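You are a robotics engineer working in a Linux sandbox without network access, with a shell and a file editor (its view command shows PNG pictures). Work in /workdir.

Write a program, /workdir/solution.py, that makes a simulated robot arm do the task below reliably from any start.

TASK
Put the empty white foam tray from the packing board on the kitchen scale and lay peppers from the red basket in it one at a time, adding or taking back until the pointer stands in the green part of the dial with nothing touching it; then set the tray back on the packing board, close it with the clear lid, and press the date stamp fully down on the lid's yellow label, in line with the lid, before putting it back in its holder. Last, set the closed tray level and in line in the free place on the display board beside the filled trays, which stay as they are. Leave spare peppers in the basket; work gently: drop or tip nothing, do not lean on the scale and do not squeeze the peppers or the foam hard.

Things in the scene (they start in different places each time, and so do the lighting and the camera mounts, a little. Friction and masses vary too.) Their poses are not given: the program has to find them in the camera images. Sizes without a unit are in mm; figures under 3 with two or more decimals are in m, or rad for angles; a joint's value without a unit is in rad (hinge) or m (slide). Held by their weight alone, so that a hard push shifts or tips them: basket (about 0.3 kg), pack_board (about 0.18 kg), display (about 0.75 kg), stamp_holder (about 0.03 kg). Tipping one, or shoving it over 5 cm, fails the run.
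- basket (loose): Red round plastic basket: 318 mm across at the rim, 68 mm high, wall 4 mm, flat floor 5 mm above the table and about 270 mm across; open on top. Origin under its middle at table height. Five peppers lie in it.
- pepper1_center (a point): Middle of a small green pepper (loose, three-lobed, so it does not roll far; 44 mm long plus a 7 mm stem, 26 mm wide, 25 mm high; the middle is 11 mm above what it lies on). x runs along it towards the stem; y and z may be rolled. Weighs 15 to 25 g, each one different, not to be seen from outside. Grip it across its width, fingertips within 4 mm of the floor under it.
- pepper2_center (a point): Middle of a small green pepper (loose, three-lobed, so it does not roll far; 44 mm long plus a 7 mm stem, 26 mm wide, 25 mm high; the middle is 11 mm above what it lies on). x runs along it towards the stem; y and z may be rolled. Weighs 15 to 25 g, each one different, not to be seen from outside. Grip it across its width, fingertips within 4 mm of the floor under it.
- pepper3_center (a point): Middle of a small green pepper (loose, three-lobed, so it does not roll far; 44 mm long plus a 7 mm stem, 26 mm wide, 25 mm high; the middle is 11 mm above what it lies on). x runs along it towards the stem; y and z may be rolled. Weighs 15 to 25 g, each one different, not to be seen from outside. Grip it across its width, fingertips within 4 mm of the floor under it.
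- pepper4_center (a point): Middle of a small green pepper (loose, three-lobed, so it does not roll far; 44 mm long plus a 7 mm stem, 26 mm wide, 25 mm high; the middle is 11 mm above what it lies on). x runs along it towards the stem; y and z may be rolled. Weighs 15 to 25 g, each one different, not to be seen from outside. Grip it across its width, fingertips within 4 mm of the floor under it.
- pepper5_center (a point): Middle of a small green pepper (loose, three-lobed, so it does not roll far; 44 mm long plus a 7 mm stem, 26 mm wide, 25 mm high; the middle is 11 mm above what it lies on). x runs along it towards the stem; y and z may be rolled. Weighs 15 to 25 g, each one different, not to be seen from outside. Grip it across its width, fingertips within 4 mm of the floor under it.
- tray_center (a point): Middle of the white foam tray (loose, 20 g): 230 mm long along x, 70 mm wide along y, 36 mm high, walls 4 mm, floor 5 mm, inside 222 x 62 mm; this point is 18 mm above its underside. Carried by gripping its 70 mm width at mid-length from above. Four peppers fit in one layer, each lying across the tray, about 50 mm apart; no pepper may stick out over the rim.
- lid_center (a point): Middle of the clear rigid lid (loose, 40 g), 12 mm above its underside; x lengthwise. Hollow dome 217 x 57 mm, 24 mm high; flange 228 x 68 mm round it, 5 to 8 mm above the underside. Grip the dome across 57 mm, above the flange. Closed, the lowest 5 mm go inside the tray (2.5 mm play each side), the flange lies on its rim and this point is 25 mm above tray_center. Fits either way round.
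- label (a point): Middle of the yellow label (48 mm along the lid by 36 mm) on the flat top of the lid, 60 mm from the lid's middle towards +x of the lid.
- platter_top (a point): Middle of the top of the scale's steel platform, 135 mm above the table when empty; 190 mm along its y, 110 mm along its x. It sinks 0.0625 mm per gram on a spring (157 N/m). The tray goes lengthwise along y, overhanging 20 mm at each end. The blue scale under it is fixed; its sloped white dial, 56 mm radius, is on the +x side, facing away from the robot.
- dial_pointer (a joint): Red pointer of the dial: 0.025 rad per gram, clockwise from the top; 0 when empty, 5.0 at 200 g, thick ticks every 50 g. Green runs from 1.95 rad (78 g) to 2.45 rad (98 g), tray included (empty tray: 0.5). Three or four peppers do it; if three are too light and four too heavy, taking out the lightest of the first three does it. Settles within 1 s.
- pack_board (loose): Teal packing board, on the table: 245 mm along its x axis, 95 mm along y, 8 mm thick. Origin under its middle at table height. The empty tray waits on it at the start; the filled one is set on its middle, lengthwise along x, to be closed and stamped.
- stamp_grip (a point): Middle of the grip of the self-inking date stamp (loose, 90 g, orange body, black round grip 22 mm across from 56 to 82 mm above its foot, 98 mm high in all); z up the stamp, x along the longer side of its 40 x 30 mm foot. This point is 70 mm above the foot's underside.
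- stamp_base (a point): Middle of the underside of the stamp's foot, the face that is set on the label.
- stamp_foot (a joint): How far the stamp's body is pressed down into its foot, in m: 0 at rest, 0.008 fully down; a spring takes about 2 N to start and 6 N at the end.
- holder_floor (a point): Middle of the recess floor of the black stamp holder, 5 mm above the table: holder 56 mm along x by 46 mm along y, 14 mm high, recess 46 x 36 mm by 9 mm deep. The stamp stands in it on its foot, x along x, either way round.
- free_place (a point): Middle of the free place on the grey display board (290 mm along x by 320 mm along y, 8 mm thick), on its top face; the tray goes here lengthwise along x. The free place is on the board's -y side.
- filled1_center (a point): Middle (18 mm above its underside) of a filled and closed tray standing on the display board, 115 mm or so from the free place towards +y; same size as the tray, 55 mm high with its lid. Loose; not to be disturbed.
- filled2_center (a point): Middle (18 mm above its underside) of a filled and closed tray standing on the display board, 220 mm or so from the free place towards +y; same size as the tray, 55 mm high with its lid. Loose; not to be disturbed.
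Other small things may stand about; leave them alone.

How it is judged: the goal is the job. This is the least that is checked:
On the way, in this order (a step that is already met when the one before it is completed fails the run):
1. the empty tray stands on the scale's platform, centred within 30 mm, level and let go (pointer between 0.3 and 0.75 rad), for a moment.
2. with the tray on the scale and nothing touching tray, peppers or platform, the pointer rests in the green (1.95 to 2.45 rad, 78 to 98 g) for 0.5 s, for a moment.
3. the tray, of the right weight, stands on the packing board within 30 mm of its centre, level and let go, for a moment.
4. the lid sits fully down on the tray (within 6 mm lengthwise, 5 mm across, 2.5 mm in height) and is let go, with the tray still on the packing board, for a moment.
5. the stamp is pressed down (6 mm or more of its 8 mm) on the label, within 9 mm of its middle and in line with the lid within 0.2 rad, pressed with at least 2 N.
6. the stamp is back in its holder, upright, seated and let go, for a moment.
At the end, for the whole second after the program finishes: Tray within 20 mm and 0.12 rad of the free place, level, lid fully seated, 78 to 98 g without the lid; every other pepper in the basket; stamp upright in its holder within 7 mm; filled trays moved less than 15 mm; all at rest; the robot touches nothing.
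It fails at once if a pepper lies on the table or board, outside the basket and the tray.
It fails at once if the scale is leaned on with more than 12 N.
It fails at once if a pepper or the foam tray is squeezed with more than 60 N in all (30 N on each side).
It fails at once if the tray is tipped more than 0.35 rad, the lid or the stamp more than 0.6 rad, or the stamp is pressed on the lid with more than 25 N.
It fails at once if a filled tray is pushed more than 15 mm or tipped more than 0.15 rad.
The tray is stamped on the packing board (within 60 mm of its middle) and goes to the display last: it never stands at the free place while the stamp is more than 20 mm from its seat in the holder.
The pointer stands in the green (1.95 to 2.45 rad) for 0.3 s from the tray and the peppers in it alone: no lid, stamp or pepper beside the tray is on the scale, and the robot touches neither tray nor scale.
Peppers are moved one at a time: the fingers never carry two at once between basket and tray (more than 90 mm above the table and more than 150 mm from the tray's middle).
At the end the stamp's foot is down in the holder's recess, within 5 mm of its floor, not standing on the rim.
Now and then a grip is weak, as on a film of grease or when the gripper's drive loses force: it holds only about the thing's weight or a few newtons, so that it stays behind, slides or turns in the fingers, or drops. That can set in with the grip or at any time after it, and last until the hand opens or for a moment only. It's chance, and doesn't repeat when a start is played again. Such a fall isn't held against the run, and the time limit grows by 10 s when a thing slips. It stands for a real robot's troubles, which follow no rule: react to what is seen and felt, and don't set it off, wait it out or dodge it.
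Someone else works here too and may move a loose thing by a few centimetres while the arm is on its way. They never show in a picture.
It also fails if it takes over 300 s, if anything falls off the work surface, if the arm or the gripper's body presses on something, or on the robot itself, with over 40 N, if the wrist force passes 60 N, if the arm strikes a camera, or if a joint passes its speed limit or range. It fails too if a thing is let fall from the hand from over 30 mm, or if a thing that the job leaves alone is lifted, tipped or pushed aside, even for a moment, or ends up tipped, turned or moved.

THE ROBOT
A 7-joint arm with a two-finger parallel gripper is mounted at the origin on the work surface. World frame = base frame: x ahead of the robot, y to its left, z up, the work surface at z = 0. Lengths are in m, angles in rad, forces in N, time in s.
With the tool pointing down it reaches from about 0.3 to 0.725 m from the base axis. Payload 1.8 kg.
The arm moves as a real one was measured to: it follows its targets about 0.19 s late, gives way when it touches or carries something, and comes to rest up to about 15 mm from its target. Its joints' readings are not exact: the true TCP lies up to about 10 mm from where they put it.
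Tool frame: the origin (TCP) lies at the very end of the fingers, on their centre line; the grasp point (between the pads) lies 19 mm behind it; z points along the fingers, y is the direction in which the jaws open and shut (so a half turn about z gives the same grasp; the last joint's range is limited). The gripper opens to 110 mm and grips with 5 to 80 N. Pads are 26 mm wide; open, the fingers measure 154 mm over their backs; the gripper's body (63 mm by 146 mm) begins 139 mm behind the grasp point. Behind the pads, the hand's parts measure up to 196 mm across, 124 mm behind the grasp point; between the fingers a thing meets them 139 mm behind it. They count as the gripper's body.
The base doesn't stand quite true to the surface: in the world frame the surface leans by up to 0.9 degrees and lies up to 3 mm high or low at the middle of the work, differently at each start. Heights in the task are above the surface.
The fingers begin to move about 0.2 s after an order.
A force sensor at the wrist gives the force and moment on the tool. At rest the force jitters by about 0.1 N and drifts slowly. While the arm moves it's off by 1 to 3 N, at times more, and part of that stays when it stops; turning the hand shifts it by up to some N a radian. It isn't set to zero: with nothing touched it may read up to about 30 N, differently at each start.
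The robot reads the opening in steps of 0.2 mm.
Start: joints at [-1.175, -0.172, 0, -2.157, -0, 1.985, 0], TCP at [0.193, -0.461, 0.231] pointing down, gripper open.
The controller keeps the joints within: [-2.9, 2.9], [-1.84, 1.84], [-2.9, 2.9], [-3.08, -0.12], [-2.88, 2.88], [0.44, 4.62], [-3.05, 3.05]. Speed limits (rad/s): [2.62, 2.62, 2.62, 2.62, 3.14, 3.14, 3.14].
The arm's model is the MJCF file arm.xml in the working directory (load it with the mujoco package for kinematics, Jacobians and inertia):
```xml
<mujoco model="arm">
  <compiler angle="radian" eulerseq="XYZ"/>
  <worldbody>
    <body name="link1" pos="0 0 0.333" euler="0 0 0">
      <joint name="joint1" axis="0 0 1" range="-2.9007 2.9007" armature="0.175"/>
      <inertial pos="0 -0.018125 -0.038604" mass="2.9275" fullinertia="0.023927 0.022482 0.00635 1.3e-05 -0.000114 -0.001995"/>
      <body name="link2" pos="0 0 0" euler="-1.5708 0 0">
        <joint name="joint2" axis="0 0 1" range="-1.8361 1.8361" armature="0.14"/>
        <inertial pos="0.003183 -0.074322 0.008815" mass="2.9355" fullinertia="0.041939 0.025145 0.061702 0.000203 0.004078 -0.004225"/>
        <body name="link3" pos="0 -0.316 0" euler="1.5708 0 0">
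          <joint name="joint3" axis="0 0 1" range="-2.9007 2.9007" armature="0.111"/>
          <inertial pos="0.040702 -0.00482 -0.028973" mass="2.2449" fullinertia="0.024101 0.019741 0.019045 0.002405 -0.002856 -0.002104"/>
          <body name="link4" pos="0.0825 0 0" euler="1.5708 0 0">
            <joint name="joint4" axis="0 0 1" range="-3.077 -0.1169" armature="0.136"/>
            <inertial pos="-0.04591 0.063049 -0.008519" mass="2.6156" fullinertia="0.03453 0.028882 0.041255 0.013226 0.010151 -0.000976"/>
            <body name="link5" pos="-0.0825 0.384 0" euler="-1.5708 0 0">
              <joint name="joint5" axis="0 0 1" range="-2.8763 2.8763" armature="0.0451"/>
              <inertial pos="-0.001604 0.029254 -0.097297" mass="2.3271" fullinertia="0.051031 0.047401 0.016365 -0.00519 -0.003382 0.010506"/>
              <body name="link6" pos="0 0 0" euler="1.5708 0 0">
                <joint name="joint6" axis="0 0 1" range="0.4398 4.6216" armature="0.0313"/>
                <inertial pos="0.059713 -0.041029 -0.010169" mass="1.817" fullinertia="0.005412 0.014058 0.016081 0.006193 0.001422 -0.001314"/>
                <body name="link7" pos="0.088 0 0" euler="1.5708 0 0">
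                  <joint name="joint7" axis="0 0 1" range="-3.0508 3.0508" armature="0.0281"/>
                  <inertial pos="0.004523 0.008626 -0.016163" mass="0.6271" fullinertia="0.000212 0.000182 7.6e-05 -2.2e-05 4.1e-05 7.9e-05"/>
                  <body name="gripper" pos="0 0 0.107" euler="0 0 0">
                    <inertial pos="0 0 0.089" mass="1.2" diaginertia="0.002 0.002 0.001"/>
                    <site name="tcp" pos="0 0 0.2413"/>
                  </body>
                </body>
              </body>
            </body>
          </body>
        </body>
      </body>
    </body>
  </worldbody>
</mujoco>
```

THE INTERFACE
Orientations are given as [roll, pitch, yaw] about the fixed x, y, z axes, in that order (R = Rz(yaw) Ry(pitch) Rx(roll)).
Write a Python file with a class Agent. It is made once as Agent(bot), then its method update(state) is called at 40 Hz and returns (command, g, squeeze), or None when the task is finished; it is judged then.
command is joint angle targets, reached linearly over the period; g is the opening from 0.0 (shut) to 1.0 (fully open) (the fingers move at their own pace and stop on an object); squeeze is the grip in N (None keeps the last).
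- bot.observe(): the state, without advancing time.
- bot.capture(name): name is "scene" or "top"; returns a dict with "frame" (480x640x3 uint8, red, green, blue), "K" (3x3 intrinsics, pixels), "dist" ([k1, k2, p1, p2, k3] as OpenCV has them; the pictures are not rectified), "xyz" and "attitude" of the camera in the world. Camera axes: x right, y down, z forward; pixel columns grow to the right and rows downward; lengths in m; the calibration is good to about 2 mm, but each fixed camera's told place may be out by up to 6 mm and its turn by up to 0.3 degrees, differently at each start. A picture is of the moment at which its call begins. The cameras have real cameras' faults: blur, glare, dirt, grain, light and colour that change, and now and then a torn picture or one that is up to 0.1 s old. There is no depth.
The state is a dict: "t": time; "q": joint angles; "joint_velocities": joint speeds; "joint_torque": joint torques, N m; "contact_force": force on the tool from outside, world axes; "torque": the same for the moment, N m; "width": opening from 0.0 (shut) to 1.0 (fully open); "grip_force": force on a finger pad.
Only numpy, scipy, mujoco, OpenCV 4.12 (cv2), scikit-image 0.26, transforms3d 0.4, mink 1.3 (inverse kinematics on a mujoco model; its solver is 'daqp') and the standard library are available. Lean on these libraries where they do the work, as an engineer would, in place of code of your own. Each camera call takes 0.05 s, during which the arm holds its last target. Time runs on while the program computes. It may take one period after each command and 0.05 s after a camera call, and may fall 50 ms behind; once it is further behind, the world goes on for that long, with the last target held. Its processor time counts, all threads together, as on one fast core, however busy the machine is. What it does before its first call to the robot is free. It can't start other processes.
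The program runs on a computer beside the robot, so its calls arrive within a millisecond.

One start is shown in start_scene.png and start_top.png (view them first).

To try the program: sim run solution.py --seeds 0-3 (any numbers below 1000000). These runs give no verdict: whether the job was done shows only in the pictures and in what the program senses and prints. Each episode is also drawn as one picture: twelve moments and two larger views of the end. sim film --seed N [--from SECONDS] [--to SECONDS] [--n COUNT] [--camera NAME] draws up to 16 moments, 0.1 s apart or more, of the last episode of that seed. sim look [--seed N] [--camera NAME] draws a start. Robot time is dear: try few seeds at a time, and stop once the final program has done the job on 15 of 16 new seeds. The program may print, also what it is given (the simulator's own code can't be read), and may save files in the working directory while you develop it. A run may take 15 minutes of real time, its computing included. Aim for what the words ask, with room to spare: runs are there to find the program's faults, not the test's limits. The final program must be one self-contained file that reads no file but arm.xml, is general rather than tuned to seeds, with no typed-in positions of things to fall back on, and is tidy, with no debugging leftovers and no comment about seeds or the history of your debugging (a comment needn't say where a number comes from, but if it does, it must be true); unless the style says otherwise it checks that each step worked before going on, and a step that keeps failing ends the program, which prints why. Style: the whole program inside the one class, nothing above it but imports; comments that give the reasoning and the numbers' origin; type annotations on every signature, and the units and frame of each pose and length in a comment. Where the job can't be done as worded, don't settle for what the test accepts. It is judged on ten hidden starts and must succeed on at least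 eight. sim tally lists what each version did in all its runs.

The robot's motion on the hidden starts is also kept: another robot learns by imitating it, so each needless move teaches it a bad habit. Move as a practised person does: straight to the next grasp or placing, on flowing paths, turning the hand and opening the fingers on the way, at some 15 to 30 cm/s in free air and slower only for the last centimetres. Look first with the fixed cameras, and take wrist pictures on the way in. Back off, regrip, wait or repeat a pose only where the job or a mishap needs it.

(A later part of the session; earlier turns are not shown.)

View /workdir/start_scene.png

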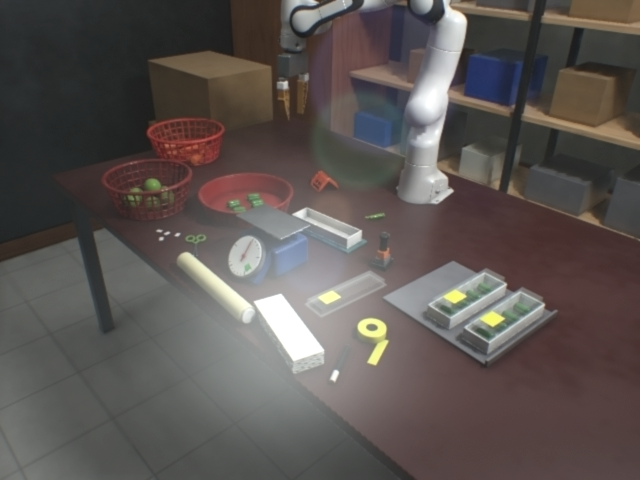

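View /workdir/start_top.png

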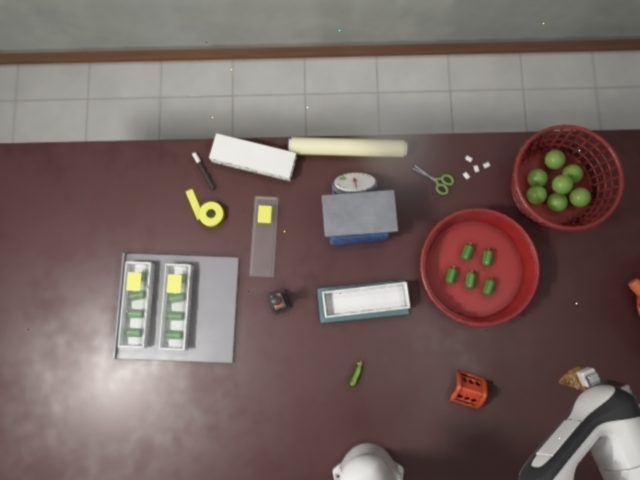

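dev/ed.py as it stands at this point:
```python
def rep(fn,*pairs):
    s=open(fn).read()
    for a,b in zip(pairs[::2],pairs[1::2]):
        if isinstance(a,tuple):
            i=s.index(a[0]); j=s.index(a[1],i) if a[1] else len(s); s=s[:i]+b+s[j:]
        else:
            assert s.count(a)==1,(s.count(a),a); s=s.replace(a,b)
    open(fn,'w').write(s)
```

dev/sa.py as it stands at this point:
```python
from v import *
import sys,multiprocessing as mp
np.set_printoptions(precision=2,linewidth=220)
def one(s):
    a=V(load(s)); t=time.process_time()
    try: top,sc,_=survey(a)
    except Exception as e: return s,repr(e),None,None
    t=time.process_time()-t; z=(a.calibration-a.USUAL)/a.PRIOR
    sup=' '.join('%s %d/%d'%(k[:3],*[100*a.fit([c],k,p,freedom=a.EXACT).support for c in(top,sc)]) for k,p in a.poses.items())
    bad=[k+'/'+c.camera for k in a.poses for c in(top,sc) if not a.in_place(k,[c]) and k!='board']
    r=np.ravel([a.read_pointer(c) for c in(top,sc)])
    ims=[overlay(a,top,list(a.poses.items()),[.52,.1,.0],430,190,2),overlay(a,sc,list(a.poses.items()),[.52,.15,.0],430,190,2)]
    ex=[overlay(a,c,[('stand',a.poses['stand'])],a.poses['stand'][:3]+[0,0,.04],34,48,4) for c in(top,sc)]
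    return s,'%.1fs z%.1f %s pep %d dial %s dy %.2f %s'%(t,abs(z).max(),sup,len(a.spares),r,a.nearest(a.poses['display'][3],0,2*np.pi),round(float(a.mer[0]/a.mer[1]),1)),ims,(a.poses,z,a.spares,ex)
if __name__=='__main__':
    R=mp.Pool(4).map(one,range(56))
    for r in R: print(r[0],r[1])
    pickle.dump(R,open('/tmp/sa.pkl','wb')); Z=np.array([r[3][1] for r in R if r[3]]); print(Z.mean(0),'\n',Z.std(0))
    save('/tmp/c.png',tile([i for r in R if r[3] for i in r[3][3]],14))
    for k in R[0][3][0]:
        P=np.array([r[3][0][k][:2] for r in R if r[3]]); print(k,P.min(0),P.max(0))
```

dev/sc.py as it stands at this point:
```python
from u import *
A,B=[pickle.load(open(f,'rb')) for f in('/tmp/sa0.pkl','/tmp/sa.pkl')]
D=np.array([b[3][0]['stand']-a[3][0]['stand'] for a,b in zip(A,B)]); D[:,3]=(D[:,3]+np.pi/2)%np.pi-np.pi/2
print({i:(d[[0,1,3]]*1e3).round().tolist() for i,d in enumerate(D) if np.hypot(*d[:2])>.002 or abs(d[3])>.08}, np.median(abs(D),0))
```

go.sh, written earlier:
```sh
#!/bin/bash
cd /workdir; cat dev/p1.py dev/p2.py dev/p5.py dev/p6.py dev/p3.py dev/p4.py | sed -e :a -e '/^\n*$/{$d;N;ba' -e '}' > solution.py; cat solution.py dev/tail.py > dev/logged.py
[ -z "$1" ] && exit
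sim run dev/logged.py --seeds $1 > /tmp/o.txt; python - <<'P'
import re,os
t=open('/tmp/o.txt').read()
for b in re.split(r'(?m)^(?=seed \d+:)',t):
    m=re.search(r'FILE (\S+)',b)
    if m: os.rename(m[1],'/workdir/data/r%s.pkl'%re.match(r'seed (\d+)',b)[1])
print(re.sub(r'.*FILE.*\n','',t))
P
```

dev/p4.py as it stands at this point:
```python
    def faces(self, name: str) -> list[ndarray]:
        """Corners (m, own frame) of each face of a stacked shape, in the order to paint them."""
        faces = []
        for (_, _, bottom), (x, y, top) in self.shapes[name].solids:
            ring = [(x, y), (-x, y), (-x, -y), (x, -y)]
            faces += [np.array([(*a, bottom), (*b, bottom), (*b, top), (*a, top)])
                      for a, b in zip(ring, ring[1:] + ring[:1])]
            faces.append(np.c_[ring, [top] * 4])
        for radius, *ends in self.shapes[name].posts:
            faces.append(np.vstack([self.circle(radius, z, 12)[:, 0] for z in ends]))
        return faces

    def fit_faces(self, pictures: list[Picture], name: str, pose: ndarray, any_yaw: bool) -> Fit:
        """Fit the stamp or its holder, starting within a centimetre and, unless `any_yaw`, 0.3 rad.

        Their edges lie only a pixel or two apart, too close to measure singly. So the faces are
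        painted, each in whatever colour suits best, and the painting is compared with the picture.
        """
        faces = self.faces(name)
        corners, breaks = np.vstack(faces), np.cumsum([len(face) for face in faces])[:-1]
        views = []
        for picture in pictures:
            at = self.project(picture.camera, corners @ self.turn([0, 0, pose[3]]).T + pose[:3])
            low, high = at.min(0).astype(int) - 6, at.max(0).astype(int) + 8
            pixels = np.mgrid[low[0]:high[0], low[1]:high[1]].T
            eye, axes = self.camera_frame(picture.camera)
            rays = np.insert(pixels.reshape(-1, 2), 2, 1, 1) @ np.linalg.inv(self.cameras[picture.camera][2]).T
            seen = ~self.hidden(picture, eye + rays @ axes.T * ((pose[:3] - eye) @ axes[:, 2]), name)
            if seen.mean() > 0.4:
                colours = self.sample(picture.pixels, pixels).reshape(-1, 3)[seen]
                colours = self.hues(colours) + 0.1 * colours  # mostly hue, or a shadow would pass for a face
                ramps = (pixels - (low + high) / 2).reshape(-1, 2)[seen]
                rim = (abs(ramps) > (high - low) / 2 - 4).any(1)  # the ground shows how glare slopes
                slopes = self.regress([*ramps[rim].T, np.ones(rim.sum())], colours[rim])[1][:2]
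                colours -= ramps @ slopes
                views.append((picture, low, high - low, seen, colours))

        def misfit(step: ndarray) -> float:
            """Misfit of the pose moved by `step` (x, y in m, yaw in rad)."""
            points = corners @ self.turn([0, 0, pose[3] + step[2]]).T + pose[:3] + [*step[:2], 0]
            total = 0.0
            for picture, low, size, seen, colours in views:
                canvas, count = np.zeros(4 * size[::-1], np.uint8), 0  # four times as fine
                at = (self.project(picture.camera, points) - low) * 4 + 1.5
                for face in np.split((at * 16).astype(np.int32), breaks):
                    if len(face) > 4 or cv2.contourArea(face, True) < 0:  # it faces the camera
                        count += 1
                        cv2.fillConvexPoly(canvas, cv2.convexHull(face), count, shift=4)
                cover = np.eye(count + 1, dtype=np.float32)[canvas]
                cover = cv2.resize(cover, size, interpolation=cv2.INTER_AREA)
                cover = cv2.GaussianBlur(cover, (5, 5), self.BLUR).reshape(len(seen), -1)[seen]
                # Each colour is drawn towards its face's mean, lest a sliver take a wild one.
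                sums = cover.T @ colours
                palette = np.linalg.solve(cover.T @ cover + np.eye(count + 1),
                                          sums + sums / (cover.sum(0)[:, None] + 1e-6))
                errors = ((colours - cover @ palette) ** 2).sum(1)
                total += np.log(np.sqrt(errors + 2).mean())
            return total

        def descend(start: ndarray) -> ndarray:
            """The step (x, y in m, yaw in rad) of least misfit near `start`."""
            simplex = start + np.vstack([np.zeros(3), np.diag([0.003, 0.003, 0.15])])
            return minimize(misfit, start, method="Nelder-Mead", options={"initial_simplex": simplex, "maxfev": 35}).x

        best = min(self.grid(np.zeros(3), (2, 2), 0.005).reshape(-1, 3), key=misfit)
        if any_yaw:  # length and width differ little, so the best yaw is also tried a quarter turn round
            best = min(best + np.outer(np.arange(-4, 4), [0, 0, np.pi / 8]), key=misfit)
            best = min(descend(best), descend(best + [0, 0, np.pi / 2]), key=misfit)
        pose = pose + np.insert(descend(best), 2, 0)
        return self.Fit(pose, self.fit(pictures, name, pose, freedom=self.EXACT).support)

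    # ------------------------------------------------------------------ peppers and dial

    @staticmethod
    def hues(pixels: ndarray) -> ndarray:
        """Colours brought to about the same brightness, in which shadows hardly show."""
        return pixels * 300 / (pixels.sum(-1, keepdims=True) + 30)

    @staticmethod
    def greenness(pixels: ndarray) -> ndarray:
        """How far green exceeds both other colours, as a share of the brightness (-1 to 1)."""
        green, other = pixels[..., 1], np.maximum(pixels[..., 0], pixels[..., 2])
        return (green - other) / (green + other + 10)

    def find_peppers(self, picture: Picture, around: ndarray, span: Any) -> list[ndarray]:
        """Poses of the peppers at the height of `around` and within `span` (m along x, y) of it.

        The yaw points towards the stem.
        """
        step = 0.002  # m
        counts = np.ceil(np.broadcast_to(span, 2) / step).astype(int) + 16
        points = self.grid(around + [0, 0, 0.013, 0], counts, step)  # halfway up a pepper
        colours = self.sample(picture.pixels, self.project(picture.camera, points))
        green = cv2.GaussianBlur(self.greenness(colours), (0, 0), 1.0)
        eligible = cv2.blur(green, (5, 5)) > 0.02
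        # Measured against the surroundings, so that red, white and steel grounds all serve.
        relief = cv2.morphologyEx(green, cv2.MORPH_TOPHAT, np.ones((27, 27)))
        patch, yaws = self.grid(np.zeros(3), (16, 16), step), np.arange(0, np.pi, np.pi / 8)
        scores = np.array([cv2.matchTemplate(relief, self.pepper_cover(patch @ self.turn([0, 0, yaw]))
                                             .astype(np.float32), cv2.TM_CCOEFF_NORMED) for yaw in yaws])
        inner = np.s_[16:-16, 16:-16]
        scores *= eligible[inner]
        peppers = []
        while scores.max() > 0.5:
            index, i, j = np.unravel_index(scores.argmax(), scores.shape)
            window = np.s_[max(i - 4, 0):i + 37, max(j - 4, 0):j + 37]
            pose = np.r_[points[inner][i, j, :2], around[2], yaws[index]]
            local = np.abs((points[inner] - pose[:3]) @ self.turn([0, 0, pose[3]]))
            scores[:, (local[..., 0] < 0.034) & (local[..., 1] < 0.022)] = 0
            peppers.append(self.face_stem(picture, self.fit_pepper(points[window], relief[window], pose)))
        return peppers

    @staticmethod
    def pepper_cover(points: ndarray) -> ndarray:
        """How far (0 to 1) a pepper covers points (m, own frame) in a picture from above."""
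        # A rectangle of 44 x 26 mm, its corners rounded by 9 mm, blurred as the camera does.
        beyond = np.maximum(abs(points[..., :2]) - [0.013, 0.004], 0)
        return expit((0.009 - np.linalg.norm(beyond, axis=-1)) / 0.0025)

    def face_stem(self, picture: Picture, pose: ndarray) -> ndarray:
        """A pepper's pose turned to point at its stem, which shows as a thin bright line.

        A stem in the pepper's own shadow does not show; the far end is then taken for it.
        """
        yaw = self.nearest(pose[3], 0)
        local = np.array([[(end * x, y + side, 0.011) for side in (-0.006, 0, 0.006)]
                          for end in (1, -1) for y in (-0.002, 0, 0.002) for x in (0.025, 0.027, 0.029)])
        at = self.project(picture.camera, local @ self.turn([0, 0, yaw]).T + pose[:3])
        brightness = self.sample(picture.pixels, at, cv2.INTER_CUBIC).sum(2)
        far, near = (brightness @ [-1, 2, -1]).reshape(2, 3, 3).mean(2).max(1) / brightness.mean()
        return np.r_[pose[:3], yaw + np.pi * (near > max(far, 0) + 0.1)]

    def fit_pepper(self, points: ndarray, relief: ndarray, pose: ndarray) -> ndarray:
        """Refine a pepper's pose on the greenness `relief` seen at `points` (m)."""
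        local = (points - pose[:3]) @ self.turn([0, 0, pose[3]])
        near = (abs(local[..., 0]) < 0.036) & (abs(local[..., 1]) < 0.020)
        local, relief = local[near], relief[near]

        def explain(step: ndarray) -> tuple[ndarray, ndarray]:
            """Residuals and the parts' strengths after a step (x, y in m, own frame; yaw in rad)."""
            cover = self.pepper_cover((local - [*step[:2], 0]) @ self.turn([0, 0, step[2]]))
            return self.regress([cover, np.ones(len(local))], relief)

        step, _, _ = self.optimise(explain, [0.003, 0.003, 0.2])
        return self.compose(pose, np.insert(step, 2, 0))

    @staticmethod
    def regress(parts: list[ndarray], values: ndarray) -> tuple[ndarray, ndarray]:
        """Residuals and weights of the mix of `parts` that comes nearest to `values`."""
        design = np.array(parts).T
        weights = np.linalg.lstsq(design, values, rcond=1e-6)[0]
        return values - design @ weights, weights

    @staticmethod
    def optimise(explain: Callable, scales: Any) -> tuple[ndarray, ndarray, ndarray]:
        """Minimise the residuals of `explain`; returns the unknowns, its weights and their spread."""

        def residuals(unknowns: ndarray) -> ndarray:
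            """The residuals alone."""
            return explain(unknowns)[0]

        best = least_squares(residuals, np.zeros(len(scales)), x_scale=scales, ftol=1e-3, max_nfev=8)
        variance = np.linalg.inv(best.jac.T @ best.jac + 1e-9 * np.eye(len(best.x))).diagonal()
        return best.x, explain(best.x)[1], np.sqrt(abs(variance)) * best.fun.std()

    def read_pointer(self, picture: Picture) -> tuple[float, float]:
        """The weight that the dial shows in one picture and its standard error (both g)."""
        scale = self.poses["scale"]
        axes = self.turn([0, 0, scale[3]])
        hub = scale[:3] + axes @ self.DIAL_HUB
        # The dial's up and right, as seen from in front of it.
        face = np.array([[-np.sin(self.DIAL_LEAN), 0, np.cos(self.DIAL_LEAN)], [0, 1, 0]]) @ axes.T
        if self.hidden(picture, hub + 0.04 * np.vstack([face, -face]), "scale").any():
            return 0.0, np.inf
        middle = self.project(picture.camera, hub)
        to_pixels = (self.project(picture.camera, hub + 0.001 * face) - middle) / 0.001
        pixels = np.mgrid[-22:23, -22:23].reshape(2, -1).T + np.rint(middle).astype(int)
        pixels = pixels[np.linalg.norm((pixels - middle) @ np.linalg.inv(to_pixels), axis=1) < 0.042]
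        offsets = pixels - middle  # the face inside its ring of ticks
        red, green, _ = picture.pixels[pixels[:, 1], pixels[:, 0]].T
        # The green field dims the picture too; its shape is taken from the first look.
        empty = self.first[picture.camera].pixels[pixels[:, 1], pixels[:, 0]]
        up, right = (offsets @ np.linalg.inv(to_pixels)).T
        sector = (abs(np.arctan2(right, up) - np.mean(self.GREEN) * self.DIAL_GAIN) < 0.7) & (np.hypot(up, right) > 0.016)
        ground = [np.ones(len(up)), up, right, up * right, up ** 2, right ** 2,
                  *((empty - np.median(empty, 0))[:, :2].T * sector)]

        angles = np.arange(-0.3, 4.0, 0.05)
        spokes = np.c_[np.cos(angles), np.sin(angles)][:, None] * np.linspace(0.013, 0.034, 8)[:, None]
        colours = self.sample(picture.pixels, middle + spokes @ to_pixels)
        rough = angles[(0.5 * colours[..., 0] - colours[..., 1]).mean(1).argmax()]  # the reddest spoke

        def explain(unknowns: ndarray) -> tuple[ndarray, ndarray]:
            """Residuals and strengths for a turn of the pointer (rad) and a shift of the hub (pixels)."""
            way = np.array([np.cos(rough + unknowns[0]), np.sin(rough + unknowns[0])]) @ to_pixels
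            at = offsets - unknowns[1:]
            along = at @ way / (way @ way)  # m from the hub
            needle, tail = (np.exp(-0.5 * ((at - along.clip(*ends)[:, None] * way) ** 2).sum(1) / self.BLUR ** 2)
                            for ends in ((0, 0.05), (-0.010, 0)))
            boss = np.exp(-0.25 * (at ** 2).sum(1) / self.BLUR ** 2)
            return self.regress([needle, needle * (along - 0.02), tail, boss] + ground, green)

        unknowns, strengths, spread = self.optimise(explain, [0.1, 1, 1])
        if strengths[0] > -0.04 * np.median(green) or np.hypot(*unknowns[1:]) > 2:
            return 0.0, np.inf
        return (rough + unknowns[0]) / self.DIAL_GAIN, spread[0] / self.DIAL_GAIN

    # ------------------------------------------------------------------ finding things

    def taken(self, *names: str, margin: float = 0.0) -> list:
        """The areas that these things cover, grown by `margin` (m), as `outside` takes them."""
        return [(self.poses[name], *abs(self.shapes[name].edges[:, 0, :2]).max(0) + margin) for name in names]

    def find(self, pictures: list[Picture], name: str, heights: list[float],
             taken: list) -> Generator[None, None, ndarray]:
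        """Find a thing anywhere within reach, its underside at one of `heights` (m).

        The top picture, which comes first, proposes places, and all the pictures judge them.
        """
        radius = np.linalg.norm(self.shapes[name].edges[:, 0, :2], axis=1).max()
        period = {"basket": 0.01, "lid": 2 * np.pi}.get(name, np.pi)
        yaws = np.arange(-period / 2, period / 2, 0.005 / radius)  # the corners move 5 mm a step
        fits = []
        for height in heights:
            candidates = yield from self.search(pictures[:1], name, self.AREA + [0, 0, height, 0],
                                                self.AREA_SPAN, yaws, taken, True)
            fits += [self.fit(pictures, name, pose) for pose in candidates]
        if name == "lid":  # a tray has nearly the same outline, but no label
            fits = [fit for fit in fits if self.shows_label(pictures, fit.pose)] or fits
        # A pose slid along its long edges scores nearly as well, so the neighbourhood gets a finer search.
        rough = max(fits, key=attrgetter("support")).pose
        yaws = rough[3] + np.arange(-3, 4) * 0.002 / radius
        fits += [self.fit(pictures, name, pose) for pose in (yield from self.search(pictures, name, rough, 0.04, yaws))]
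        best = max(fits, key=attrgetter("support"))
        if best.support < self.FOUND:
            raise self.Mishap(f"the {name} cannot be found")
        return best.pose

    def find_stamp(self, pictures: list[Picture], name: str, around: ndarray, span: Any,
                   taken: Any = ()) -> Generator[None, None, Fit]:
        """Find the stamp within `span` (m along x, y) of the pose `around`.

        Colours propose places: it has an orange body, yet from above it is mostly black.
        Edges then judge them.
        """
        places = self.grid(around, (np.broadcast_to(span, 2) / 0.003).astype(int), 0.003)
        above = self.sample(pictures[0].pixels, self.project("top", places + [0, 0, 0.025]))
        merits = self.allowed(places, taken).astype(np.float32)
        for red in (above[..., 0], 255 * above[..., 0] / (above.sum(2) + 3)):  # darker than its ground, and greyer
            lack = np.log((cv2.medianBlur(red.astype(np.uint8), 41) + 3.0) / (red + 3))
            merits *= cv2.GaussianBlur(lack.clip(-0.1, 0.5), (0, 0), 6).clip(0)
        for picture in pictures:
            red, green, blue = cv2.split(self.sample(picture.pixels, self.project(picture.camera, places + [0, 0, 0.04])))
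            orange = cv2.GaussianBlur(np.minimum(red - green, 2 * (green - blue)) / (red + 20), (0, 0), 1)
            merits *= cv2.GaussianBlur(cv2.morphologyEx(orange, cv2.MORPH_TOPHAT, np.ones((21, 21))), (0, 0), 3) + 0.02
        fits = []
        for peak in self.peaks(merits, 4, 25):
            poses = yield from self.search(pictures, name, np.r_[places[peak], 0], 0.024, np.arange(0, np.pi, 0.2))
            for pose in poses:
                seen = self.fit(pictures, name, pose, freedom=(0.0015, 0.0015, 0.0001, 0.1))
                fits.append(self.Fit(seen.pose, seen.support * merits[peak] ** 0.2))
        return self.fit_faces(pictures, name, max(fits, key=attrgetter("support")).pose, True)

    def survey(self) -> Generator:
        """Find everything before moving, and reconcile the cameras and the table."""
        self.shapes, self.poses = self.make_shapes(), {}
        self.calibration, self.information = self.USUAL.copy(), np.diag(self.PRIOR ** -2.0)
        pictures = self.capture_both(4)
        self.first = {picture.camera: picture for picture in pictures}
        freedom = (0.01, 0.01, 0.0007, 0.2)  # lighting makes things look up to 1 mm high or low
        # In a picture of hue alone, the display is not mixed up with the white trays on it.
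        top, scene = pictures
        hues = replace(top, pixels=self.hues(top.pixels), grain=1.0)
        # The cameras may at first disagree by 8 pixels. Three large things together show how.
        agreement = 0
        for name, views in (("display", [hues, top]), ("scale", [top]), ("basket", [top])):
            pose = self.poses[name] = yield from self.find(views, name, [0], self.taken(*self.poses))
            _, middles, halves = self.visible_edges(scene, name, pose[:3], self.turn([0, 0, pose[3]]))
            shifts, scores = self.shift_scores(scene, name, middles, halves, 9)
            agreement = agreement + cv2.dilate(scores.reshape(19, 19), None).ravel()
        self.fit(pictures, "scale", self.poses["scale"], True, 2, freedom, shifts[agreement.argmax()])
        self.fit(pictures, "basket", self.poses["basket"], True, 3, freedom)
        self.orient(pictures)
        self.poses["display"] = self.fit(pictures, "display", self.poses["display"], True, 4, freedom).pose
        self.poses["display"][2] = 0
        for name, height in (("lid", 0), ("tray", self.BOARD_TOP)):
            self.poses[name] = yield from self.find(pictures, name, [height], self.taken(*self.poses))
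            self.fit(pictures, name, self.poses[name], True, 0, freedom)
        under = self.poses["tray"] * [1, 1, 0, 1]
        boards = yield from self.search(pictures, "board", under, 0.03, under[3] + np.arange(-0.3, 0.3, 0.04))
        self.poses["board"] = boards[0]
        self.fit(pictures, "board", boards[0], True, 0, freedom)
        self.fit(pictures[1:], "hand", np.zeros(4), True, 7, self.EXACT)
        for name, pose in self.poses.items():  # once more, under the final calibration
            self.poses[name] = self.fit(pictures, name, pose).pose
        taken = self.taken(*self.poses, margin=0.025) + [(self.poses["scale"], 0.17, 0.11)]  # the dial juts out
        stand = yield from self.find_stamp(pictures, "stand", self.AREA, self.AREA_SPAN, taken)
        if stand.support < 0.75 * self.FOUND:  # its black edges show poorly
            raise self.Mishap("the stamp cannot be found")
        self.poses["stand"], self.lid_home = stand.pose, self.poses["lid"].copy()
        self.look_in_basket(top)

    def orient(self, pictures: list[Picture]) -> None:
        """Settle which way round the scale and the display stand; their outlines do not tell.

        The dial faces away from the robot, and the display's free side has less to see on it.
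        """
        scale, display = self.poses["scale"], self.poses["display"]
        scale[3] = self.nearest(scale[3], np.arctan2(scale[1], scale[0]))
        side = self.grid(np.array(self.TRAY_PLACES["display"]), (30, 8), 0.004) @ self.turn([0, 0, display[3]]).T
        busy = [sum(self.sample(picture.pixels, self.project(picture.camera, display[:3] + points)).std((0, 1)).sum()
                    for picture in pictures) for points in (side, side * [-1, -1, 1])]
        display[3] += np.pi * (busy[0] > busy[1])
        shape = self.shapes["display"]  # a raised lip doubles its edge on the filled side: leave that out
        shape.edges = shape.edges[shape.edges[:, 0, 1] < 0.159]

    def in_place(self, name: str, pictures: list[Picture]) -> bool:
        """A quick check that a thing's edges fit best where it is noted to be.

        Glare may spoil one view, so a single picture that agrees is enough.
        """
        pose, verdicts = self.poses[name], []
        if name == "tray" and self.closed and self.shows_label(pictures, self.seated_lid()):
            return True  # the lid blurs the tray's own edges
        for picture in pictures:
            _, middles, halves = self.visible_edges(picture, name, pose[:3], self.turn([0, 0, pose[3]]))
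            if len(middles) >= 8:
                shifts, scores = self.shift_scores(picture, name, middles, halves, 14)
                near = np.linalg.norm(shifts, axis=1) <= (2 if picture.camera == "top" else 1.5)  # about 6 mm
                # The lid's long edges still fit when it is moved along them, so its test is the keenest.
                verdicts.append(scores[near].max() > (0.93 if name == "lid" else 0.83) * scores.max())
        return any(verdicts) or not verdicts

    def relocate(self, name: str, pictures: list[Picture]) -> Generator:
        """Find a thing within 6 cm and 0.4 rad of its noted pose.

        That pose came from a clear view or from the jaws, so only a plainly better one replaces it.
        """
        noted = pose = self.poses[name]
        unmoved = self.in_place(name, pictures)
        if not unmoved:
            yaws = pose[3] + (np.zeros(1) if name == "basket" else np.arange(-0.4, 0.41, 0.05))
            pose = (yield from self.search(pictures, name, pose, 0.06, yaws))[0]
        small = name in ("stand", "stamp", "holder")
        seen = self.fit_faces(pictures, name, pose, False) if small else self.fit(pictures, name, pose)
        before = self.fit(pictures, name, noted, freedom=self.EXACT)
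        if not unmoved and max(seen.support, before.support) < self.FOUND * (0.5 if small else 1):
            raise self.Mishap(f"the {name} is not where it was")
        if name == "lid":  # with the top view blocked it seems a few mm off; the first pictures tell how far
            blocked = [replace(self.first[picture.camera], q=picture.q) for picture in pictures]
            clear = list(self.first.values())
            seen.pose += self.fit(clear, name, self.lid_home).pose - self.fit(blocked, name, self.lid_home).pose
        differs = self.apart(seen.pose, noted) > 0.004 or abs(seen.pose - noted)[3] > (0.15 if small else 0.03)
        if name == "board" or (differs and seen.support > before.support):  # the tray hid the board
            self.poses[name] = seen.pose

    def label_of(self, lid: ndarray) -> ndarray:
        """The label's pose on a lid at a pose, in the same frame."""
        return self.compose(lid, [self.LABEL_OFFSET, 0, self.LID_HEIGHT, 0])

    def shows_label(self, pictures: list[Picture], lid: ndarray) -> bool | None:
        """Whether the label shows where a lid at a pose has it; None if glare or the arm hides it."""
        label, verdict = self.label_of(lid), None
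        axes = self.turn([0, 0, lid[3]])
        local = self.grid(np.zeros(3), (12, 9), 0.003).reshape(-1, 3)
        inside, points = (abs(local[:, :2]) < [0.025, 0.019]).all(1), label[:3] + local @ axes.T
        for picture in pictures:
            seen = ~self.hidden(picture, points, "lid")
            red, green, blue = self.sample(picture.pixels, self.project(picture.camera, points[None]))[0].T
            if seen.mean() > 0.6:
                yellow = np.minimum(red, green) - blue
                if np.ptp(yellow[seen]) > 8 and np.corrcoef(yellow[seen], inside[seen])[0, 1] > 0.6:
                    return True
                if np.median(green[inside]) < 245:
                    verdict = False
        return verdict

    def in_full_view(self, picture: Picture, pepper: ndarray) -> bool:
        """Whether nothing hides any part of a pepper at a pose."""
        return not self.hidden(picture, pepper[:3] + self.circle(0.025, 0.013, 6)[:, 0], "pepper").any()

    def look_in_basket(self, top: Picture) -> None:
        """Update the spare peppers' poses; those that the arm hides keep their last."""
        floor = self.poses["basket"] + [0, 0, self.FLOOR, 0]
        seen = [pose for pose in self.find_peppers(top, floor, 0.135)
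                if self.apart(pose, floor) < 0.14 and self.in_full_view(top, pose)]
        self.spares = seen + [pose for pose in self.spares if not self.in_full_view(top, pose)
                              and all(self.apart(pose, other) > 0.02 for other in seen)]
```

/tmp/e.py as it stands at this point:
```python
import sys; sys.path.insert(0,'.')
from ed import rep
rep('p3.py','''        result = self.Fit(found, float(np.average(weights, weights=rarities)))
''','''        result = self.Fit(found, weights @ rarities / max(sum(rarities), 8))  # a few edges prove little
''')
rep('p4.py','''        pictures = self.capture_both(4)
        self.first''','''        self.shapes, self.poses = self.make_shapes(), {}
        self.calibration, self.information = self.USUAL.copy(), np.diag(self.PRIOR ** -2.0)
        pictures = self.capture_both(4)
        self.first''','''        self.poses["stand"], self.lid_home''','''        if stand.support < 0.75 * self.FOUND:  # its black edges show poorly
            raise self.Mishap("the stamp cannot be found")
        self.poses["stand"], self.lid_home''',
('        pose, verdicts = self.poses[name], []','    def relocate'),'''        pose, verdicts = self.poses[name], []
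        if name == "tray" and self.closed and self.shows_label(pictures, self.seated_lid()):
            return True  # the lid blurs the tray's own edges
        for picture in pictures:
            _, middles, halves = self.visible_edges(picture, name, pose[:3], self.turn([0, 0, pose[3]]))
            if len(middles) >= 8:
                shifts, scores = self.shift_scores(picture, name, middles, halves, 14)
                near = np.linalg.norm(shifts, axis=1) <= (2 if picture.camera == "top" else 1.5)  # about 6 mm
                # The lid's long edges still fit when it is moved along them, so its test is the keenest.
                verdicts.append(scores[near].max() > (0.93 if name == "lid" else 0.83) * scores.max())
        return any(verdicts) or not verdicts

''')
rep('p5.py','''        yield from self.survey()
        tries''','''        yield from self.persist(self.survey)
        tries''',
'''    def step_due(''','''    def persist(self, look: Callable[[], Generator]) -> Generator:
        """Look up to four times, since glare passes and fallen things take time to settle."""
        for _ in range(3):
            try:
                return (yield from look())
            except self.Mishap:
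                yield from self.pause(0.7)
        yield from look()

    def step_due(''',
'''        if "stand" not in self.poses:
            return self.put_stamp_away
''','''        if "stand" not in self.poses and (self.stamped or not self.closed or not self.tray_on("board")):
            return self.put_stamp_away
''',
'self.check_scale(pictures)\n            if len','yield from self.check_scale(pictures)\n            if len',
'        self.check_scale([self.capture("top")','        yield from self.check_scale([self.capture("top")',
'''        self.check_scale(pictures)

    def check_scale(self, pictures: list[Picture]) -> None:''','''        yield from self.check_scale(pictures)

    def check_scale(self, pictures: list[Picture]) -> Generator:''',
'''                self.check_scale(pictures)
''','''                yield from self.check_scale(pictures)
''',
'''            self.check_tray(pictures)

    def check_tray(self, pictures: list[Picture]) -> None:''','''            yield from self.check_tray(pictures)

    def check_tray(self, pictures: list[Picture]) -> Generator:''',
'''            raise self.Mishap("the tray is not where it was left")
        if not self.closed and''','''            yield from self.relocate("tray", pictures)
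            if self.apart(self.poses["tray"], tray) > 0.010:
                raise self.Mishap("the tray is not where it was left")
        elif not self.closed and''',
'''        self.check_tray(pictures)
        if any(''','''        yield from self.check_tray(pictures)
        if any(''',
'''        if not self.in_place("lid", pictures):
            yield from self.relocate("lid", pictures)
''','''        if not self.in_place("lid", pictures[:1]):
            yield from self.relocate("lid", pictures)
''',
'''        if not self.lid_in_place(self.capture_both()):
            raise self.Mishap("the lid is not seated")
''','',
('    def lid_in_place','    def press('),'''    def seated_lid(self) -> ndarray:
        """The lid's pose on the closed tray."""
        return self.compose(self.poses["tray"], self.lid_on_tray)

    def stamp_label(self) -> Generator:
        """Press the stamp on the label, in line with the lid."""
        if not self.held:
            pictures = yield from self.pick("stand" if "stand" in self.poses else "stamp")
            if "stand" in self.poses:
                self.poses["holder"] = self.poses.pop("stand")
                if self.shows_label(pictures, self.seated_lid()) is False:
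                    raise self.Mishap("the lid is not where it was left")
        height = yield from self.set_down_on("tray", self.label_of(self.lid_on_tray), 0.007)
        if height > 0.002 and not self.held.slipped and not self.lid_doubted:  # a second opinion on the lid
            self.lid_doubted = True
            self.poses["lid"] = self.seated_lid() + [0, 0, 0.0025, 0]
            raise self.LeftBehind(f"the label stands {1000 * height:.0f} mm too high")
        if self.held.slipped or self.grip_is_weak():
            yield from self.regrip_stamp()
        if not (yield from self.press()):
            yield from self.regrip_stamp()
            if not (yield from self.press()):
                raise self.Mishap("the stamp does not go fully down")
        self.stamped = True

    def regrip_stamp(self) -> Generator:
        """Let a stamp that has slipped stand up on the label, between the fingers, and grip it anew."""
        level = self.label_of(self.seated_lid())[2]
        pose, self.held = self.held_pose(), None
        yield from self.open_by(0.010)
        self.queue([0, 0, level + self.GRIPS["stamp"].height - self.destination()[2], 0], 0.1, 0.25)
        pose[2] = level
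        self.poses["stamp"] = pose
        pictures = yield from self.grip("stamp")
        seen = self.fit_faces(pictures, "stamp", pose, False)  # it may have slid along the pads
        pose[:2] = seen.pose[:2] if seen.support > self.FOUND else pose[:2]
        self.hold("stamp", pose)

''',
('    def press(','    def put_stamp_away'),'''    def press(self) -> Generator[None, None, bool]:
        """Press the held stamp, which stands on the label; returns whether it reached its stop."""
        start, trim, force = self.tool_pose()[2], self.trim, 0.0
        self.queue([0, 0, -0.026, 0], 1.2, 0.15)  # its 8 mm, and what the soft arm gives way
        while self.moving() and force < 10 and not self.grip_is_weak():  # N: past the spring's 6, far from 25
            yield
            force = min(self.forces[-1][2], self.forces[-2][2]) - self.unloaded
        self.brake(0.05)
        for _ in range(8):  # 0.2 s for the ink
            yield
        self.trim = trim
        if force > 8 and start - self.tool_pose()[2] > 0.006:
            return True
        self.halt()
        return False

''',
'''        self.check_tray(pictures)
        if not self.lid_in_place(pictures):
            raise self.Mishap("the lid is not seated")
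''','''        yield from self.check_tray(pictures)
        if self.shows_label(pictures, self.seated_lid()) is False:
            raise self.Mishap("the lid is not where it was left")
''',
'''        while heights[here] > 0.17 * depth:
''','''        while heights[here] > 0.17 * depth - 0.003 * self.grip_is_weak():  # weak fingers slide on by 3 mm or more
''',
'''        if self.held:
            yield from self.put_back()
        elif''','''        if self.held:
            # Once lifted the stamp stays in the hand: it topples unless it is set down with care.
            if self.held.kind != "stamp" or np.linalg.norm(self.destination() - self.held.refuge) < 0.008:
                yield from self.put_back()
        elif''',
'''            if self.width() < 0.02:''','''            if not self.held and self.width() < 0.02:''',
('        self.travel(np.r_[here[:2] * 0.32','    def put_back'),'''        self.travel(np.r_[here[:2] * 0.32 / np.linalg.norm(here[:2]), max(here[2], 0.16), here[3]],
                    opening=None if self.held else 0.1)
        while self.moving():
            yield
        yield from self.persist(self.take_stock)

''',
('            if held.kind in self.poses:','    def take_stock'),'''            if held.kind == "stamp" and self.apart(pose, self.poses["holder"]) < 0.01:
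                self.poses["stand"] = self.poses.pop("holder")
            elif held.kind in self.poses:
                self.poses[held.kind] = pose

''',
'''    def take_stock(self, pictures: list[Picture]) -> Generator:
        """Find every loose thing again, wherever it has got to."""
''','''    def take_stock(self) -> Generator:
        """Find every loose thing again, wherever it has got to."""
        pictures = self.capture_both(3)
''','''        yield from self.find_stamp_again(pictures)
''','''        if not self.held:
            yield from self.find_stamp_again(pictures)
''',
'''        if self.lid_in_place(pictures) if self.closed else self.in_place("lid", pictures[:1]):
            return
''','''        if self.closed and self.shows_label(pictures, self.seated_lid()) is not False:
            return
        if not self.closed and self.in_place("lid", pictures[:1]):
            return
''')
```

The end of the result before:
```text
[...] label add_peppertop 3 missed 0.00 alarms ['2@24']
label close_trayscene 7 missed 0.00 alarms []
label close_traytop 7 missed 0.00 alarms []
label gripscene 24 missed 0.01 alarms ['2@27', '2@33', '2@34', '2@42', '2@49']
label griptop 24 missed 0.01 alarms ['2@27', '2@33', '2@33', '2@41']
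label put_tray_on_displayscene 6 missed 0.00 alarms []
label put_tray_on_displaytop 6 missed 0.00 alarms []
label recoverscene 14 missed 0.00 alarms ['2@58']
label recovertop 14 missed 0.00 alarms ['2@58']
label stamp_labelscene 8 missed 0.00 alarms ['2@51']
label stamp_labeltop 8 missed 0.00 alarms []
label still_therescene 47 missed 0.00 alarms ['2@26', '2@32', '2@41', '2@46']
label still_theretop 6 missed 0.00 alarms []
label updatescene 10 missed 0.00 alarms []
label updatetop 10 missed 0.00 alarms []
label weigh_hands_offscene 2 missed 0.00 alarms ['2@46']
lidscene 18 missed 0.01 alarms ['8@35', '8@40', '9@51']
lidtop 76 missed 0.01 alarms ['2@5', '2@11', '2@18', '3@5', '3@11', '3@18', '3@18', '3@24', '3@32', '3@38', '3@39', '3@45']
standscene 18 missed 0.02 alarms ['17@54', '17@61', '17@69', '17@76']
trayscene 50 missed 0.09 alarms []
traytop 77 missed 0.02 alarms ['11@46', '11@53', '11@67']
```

```bash
cd /workdir/dev && export OMP_NUM_THREADS=1 && cp /tmp/sa.pkl /tmp/sa0.pkl; cat > /tmp/e.py <<'E'
import sys; sys.path.insert(0,'.')
from ed import rep
rep('p4.py','(0, 0), 6).clip(0)\n','(0, 0), 6).clip(0) + 0.01\n',
'''                # The lid's long edges still fit when it is moved along them, so its test is the keenest.
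                verdicts.append(scores[near].max() > (0.93 if name == "lid" else 0.83) * scores.max())''',
'''                # Much of the lid's or the basket's outline still fits after a move: their test is keener.
                verdicts.append(scores[near].max() > (0.93 if name in ("lid", "basket") else 0.83) * scores.max())''')
E
python /tmp/e.py; python sa.py | sed 's/dial.*dy/dy/' | awk '{print $1,$17,$22}' | head -56 | paste - - - - - - -; python sc.py; ./go.sh 16-19
```

```text
0 31/58 2.0	1 51/70 35.4	2 41/69 6.2	3 41/61 6.8	4 49/60 25.6	5 32/60 5.4	6 32/60 32.6
7 41/57 25.6	8 37/55 28.5	9 44/54 8.1	10 47/70 16.2	11 33/59 2.2	12 43/53 13.3	13 34/59 17.6
14 40/62 9.9	15 36/58 7.9	16 36/64 5.8	17 30/66 13.5	18 33/62 43.7	19 41/62 13.6	20 35/42 1.5
21 40/54 24.2	22 34/61 7.8	23 48/58 11.9	24 36/65 14.5	25 41/41 10.1	26 36/59 28.5	27 46/55 35.2
28 40/64 24.1	29 45/51 3.1	30 49/55 10.2	31 27/58 3.9	32 39/67 5.9	33 38/62 47.3	34 39/55 6.2
35 36/60 13.3	36 46/61 51.2	37 29/61 7.0	38 42/47 4.7	39 30/50 6.8	40 47/59 14.3	41 38/58 4.5
42 52/55 21.9	43 49/55 21.0	44 35/63 8.7	45 27/51 18.3	46 34/62 20.8	47 29/53 18.9	48 34/57 21.6
49 40/51 18.4	50 37/39 1.6	51 40/56 16.7	52 44/49 6.5	53 47/60 6.1	54 35/57 34.4	55 35/54 40.5
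{20: [-199.0, -518.0, 1235.0], 29: [361.0, 254.0, 373.0]} [0. 0. 0. 0.]
unused {'CREEP', 'Grip'}
seed 16: ran (57.98 s, 2.42 s of it while the program computed)
  peaks (forces smoothed over 0.04 s; joint_speed as a share of its limit): {'wrist_N': 10.26, 'joint_speed': 0.61}; upsets: ['lid was moved 20 mm at 4.5 s']
  printed:
      # 33.2 not in place: lid
      # 33.2 not in place: lid
    Done: 3 peppers, 87.1 g with the tray.
      # touch 1.4, board 0.2, tray 0.2, tray -0.1, holder -0.2, display -0.3
seed 17: ran (56.88 s, 2.41 s of it while the program computed)
  peaks (forces smoothed over 0.04 s; joint_speed as a share of its limit): {'wrist_N': 9.45, 'joint_speed': 0.63}
  printed:
    Done: 3 peppers, 84.3 g with the tray.
      # touch -3.8, board -1.6, tray -0.5, tray -1.4, holder -0.2, display 0.8
seed 18: ran (59.13 s, 2.21 s of it while the program computed)
  peaks (forces smoothed over 0.04 s; joint_speed as a share of its limit): {'wrist_N': 10.58, 'joint_speed': 0.62}; upsets: ['lid was moved 35 mm at 32.7 s']
  printed:
    5.4 s, put_tray_on_scale: the grip on the tray went weak.
      # 33.7 not in place: lid
      # 33.7 not in place: lid
    Done: 3 peppers, 84.7 g with the tray.
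      # touch -1.7, board -1.3, tray 0.2, tray -0.8, holder -0.2, display -0.7
seed 19: ran (64.88 s, 2.15 s of it while the program computed)
  peaks (forces smoothed over 0.04 s; joint_speed as a share of its limit): {'wrist_N': 10.48, 'joint_speed': 0.53}
  printed:
    Done: 4 peppers, 96.6 g with the tray.
      # touch 0.4, board -1.9, tray 0.1, tray 0.2, holder -0.3, display -1.8
seed 16 drawn, picture: /workdir/pics/film_84_16.png
seed 17 drawn, picture: /workdir/pics/film_84_17.png
seed 18 drawn, picture: /workdir/pics/film_84_18.png
seed 19 drawn, picture: /workdir/pics/film_84_19.png
4 run
```

```bash
cd /workdir/dev && export OMP_NUM_THREADS=1 && cat > /tmp/e.py <<'E'
import sys; sys.path.insert(0,'.')
from ed import rep
rep('p4.py','.clip(0) + 0.01\n','.clip(0) + 0.005\n','np.ones((21, 21))','np.ones((15, 15))')
E
python /tmp/e.py; python sa.py | sed 's/dial.*dy/dy/' | awk '{print $1,$17,$22}' | head -56 | paste - - - - - - -; python sc.py; ./go.sh 20,23,28,29,46,50
```

```text
0 27/57 1.3	1 51/70 51.5	2 41/69 3.6	3 41/61 8.0	4 49/60 26.5	5 32/60 5.0	6 32/60 59.2
7 41/57 26.4	8 37/55 118.4	9 44/54 8.3	10 47/70 15.3	11 33/59 6.2	12 43/53 20.8	13 34/59 17.5
14 42/63 8.4	15 36/58 6.5	16 36/64 8.8	17 30/66 10.7	18 33/62 62.8	19 41/62 12.6	20 40/28 1.6
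21 40/54 27.2	22 34/61 6.6	23 48/58 17.9	24 36/65 8.5	25 41/41 8.7	26 36/59 36.4	27 46/55 38.2
28 44/61 25.4	29 45/51 3.1	30 49/55 12.2	31 27/58 4.6	32 39/67 6.5	33 38/62 46.6	34 39/55 5.9
35 36/60 18.9	36 46/61 52.7	37 29/61 9.1	38 43/47 5.1	39 30/50 7.5	40 47/59 8.4	41 36/57 5.5
42 52/55 28.1	43 49/55 24.4	44 35/63 9.4	45 27/51 24.1	46 34/62 24.4	47 29/53 20.2	48 34/57 27.9
49 40/51 16.6	50 39/39 1.7	51 40/56 16.6	52 44/49 9.6	53 47/60 6.6	54 35/57 42.2	55 35/54 47.4
{29: [361.0, 254.0, 373.0]} [0. 0. 0. 0.]
unused {'CREEP', 'Grip'}
seed 20: ran (65.63 s, 2.13 s of it while the program computed)
  peaks (forces smoothed over 0.04 s; joint_speed as a share of its limit): {'wrist_N': 10.1, 'joint_speed': 0.54}; upsets: ['lid was moved 26 mm at 6.8 s']
  printed:
      # 40.7 not in place: lid
      # 40.7 not in place: lid
    Done: 4 peppers, 95.5 g with the tray.
      # touch -1.4, board 0.0, tray -0.1, tray -0.6, holder -0.2, display 0.2
seed 23: ran (69.86 s, 2.56 s of it while the program computed)
  peaks (forces smoothed over 0.04 s; joint_speed as a share of its limit): {'wrist_N': 9.21, 'joint_speed': 0.63}; upsets: ['lid was moved 27 mm at 4.4 s']
  printed:
      # 45.0 not in place: lid
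      # 45.0 not in place: lid
    Done: 3 peppers, 81.8 g with the tray.
      # touch -0.1, -1.0, board -1.8, tray 0.2, tray -1.0, holder -0.2, display -0.2
seed 28: ran (60.92 s, 2.32 s of it while the program computed)
  peaks (forces smoothed over 0.04 s; joint_speed as a share of its limit): {'wrist_N': 14.32, 'joint_speed': 0.65}
  printed:
    Done: 3 peppers, 82.4 g with the tray.
      # touch 0.8, board -1.4, tray -0.0, tray -0.8, holder -0.1, display 0.3
seed 29: ran (57.83 s, 2.42 s of it while the program computed)
  peaks (forces smoothed over 0.04 s; joint_speed as a share of its limit): {'wrist_N': 10.17, 'joint_speed': 0.63}
  printed:
    Done: 3 peppers, 79.4 g with the tray.
      # touch -1.7, board -1.4, tray -0.5, tray -0.9, holder -0.1, display 0.5
seed 46: ran (58.44 s, 2.34 s of it while the program computed)
  peaks (forces smoothed over 0.04 s; joint_speed as a share of its limit): {'wrist_N': 13.54, 'joint_speed': 0.63}
  printed:
    5.5 s, put_tray_on_scale: the grip on the tray went weak.
    Done: 3 peppers, 79.9 g with the tray.
      # touch 0.1, board 0.9, tray 0.4, tray 0.4, holder -0.2, display -0.2
seed 50: ran (70.81 s, 2.66 s of it while the program computed)
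  peaks (forces smoothed over 0.04 s; joint_speed as a share of its limit): {'wrist_N': 9.93, 'joint_speed': 0.63}
  printed:
      # 26.3 not in place: tray
      # 26.3 not in place: tray
    26.3 s, fill_tray: the tray is not where it was left.
    Done: 3 peppers, 81.5 g with the tray.
      # touch -1.3, board -0.7, tray 0.5, tray -0.5, holder -0.2, display -0.8
seed 20 drawn, picture: /workdir/pics/film_90_20.png
seed 23 drawn, picture: /workdir/pics/film_90_23.png
seed 28 drawn, picture: /workdir/pics/film_90_28.png
seed 29 drawn, picture: /workdir/pics/film_90_29.png
seed 46 drawn, picture: /workdir/pics/film_90_46.png
seed 50 drawn, picture: /workdir/pics/film_90_50.png
6 run
```

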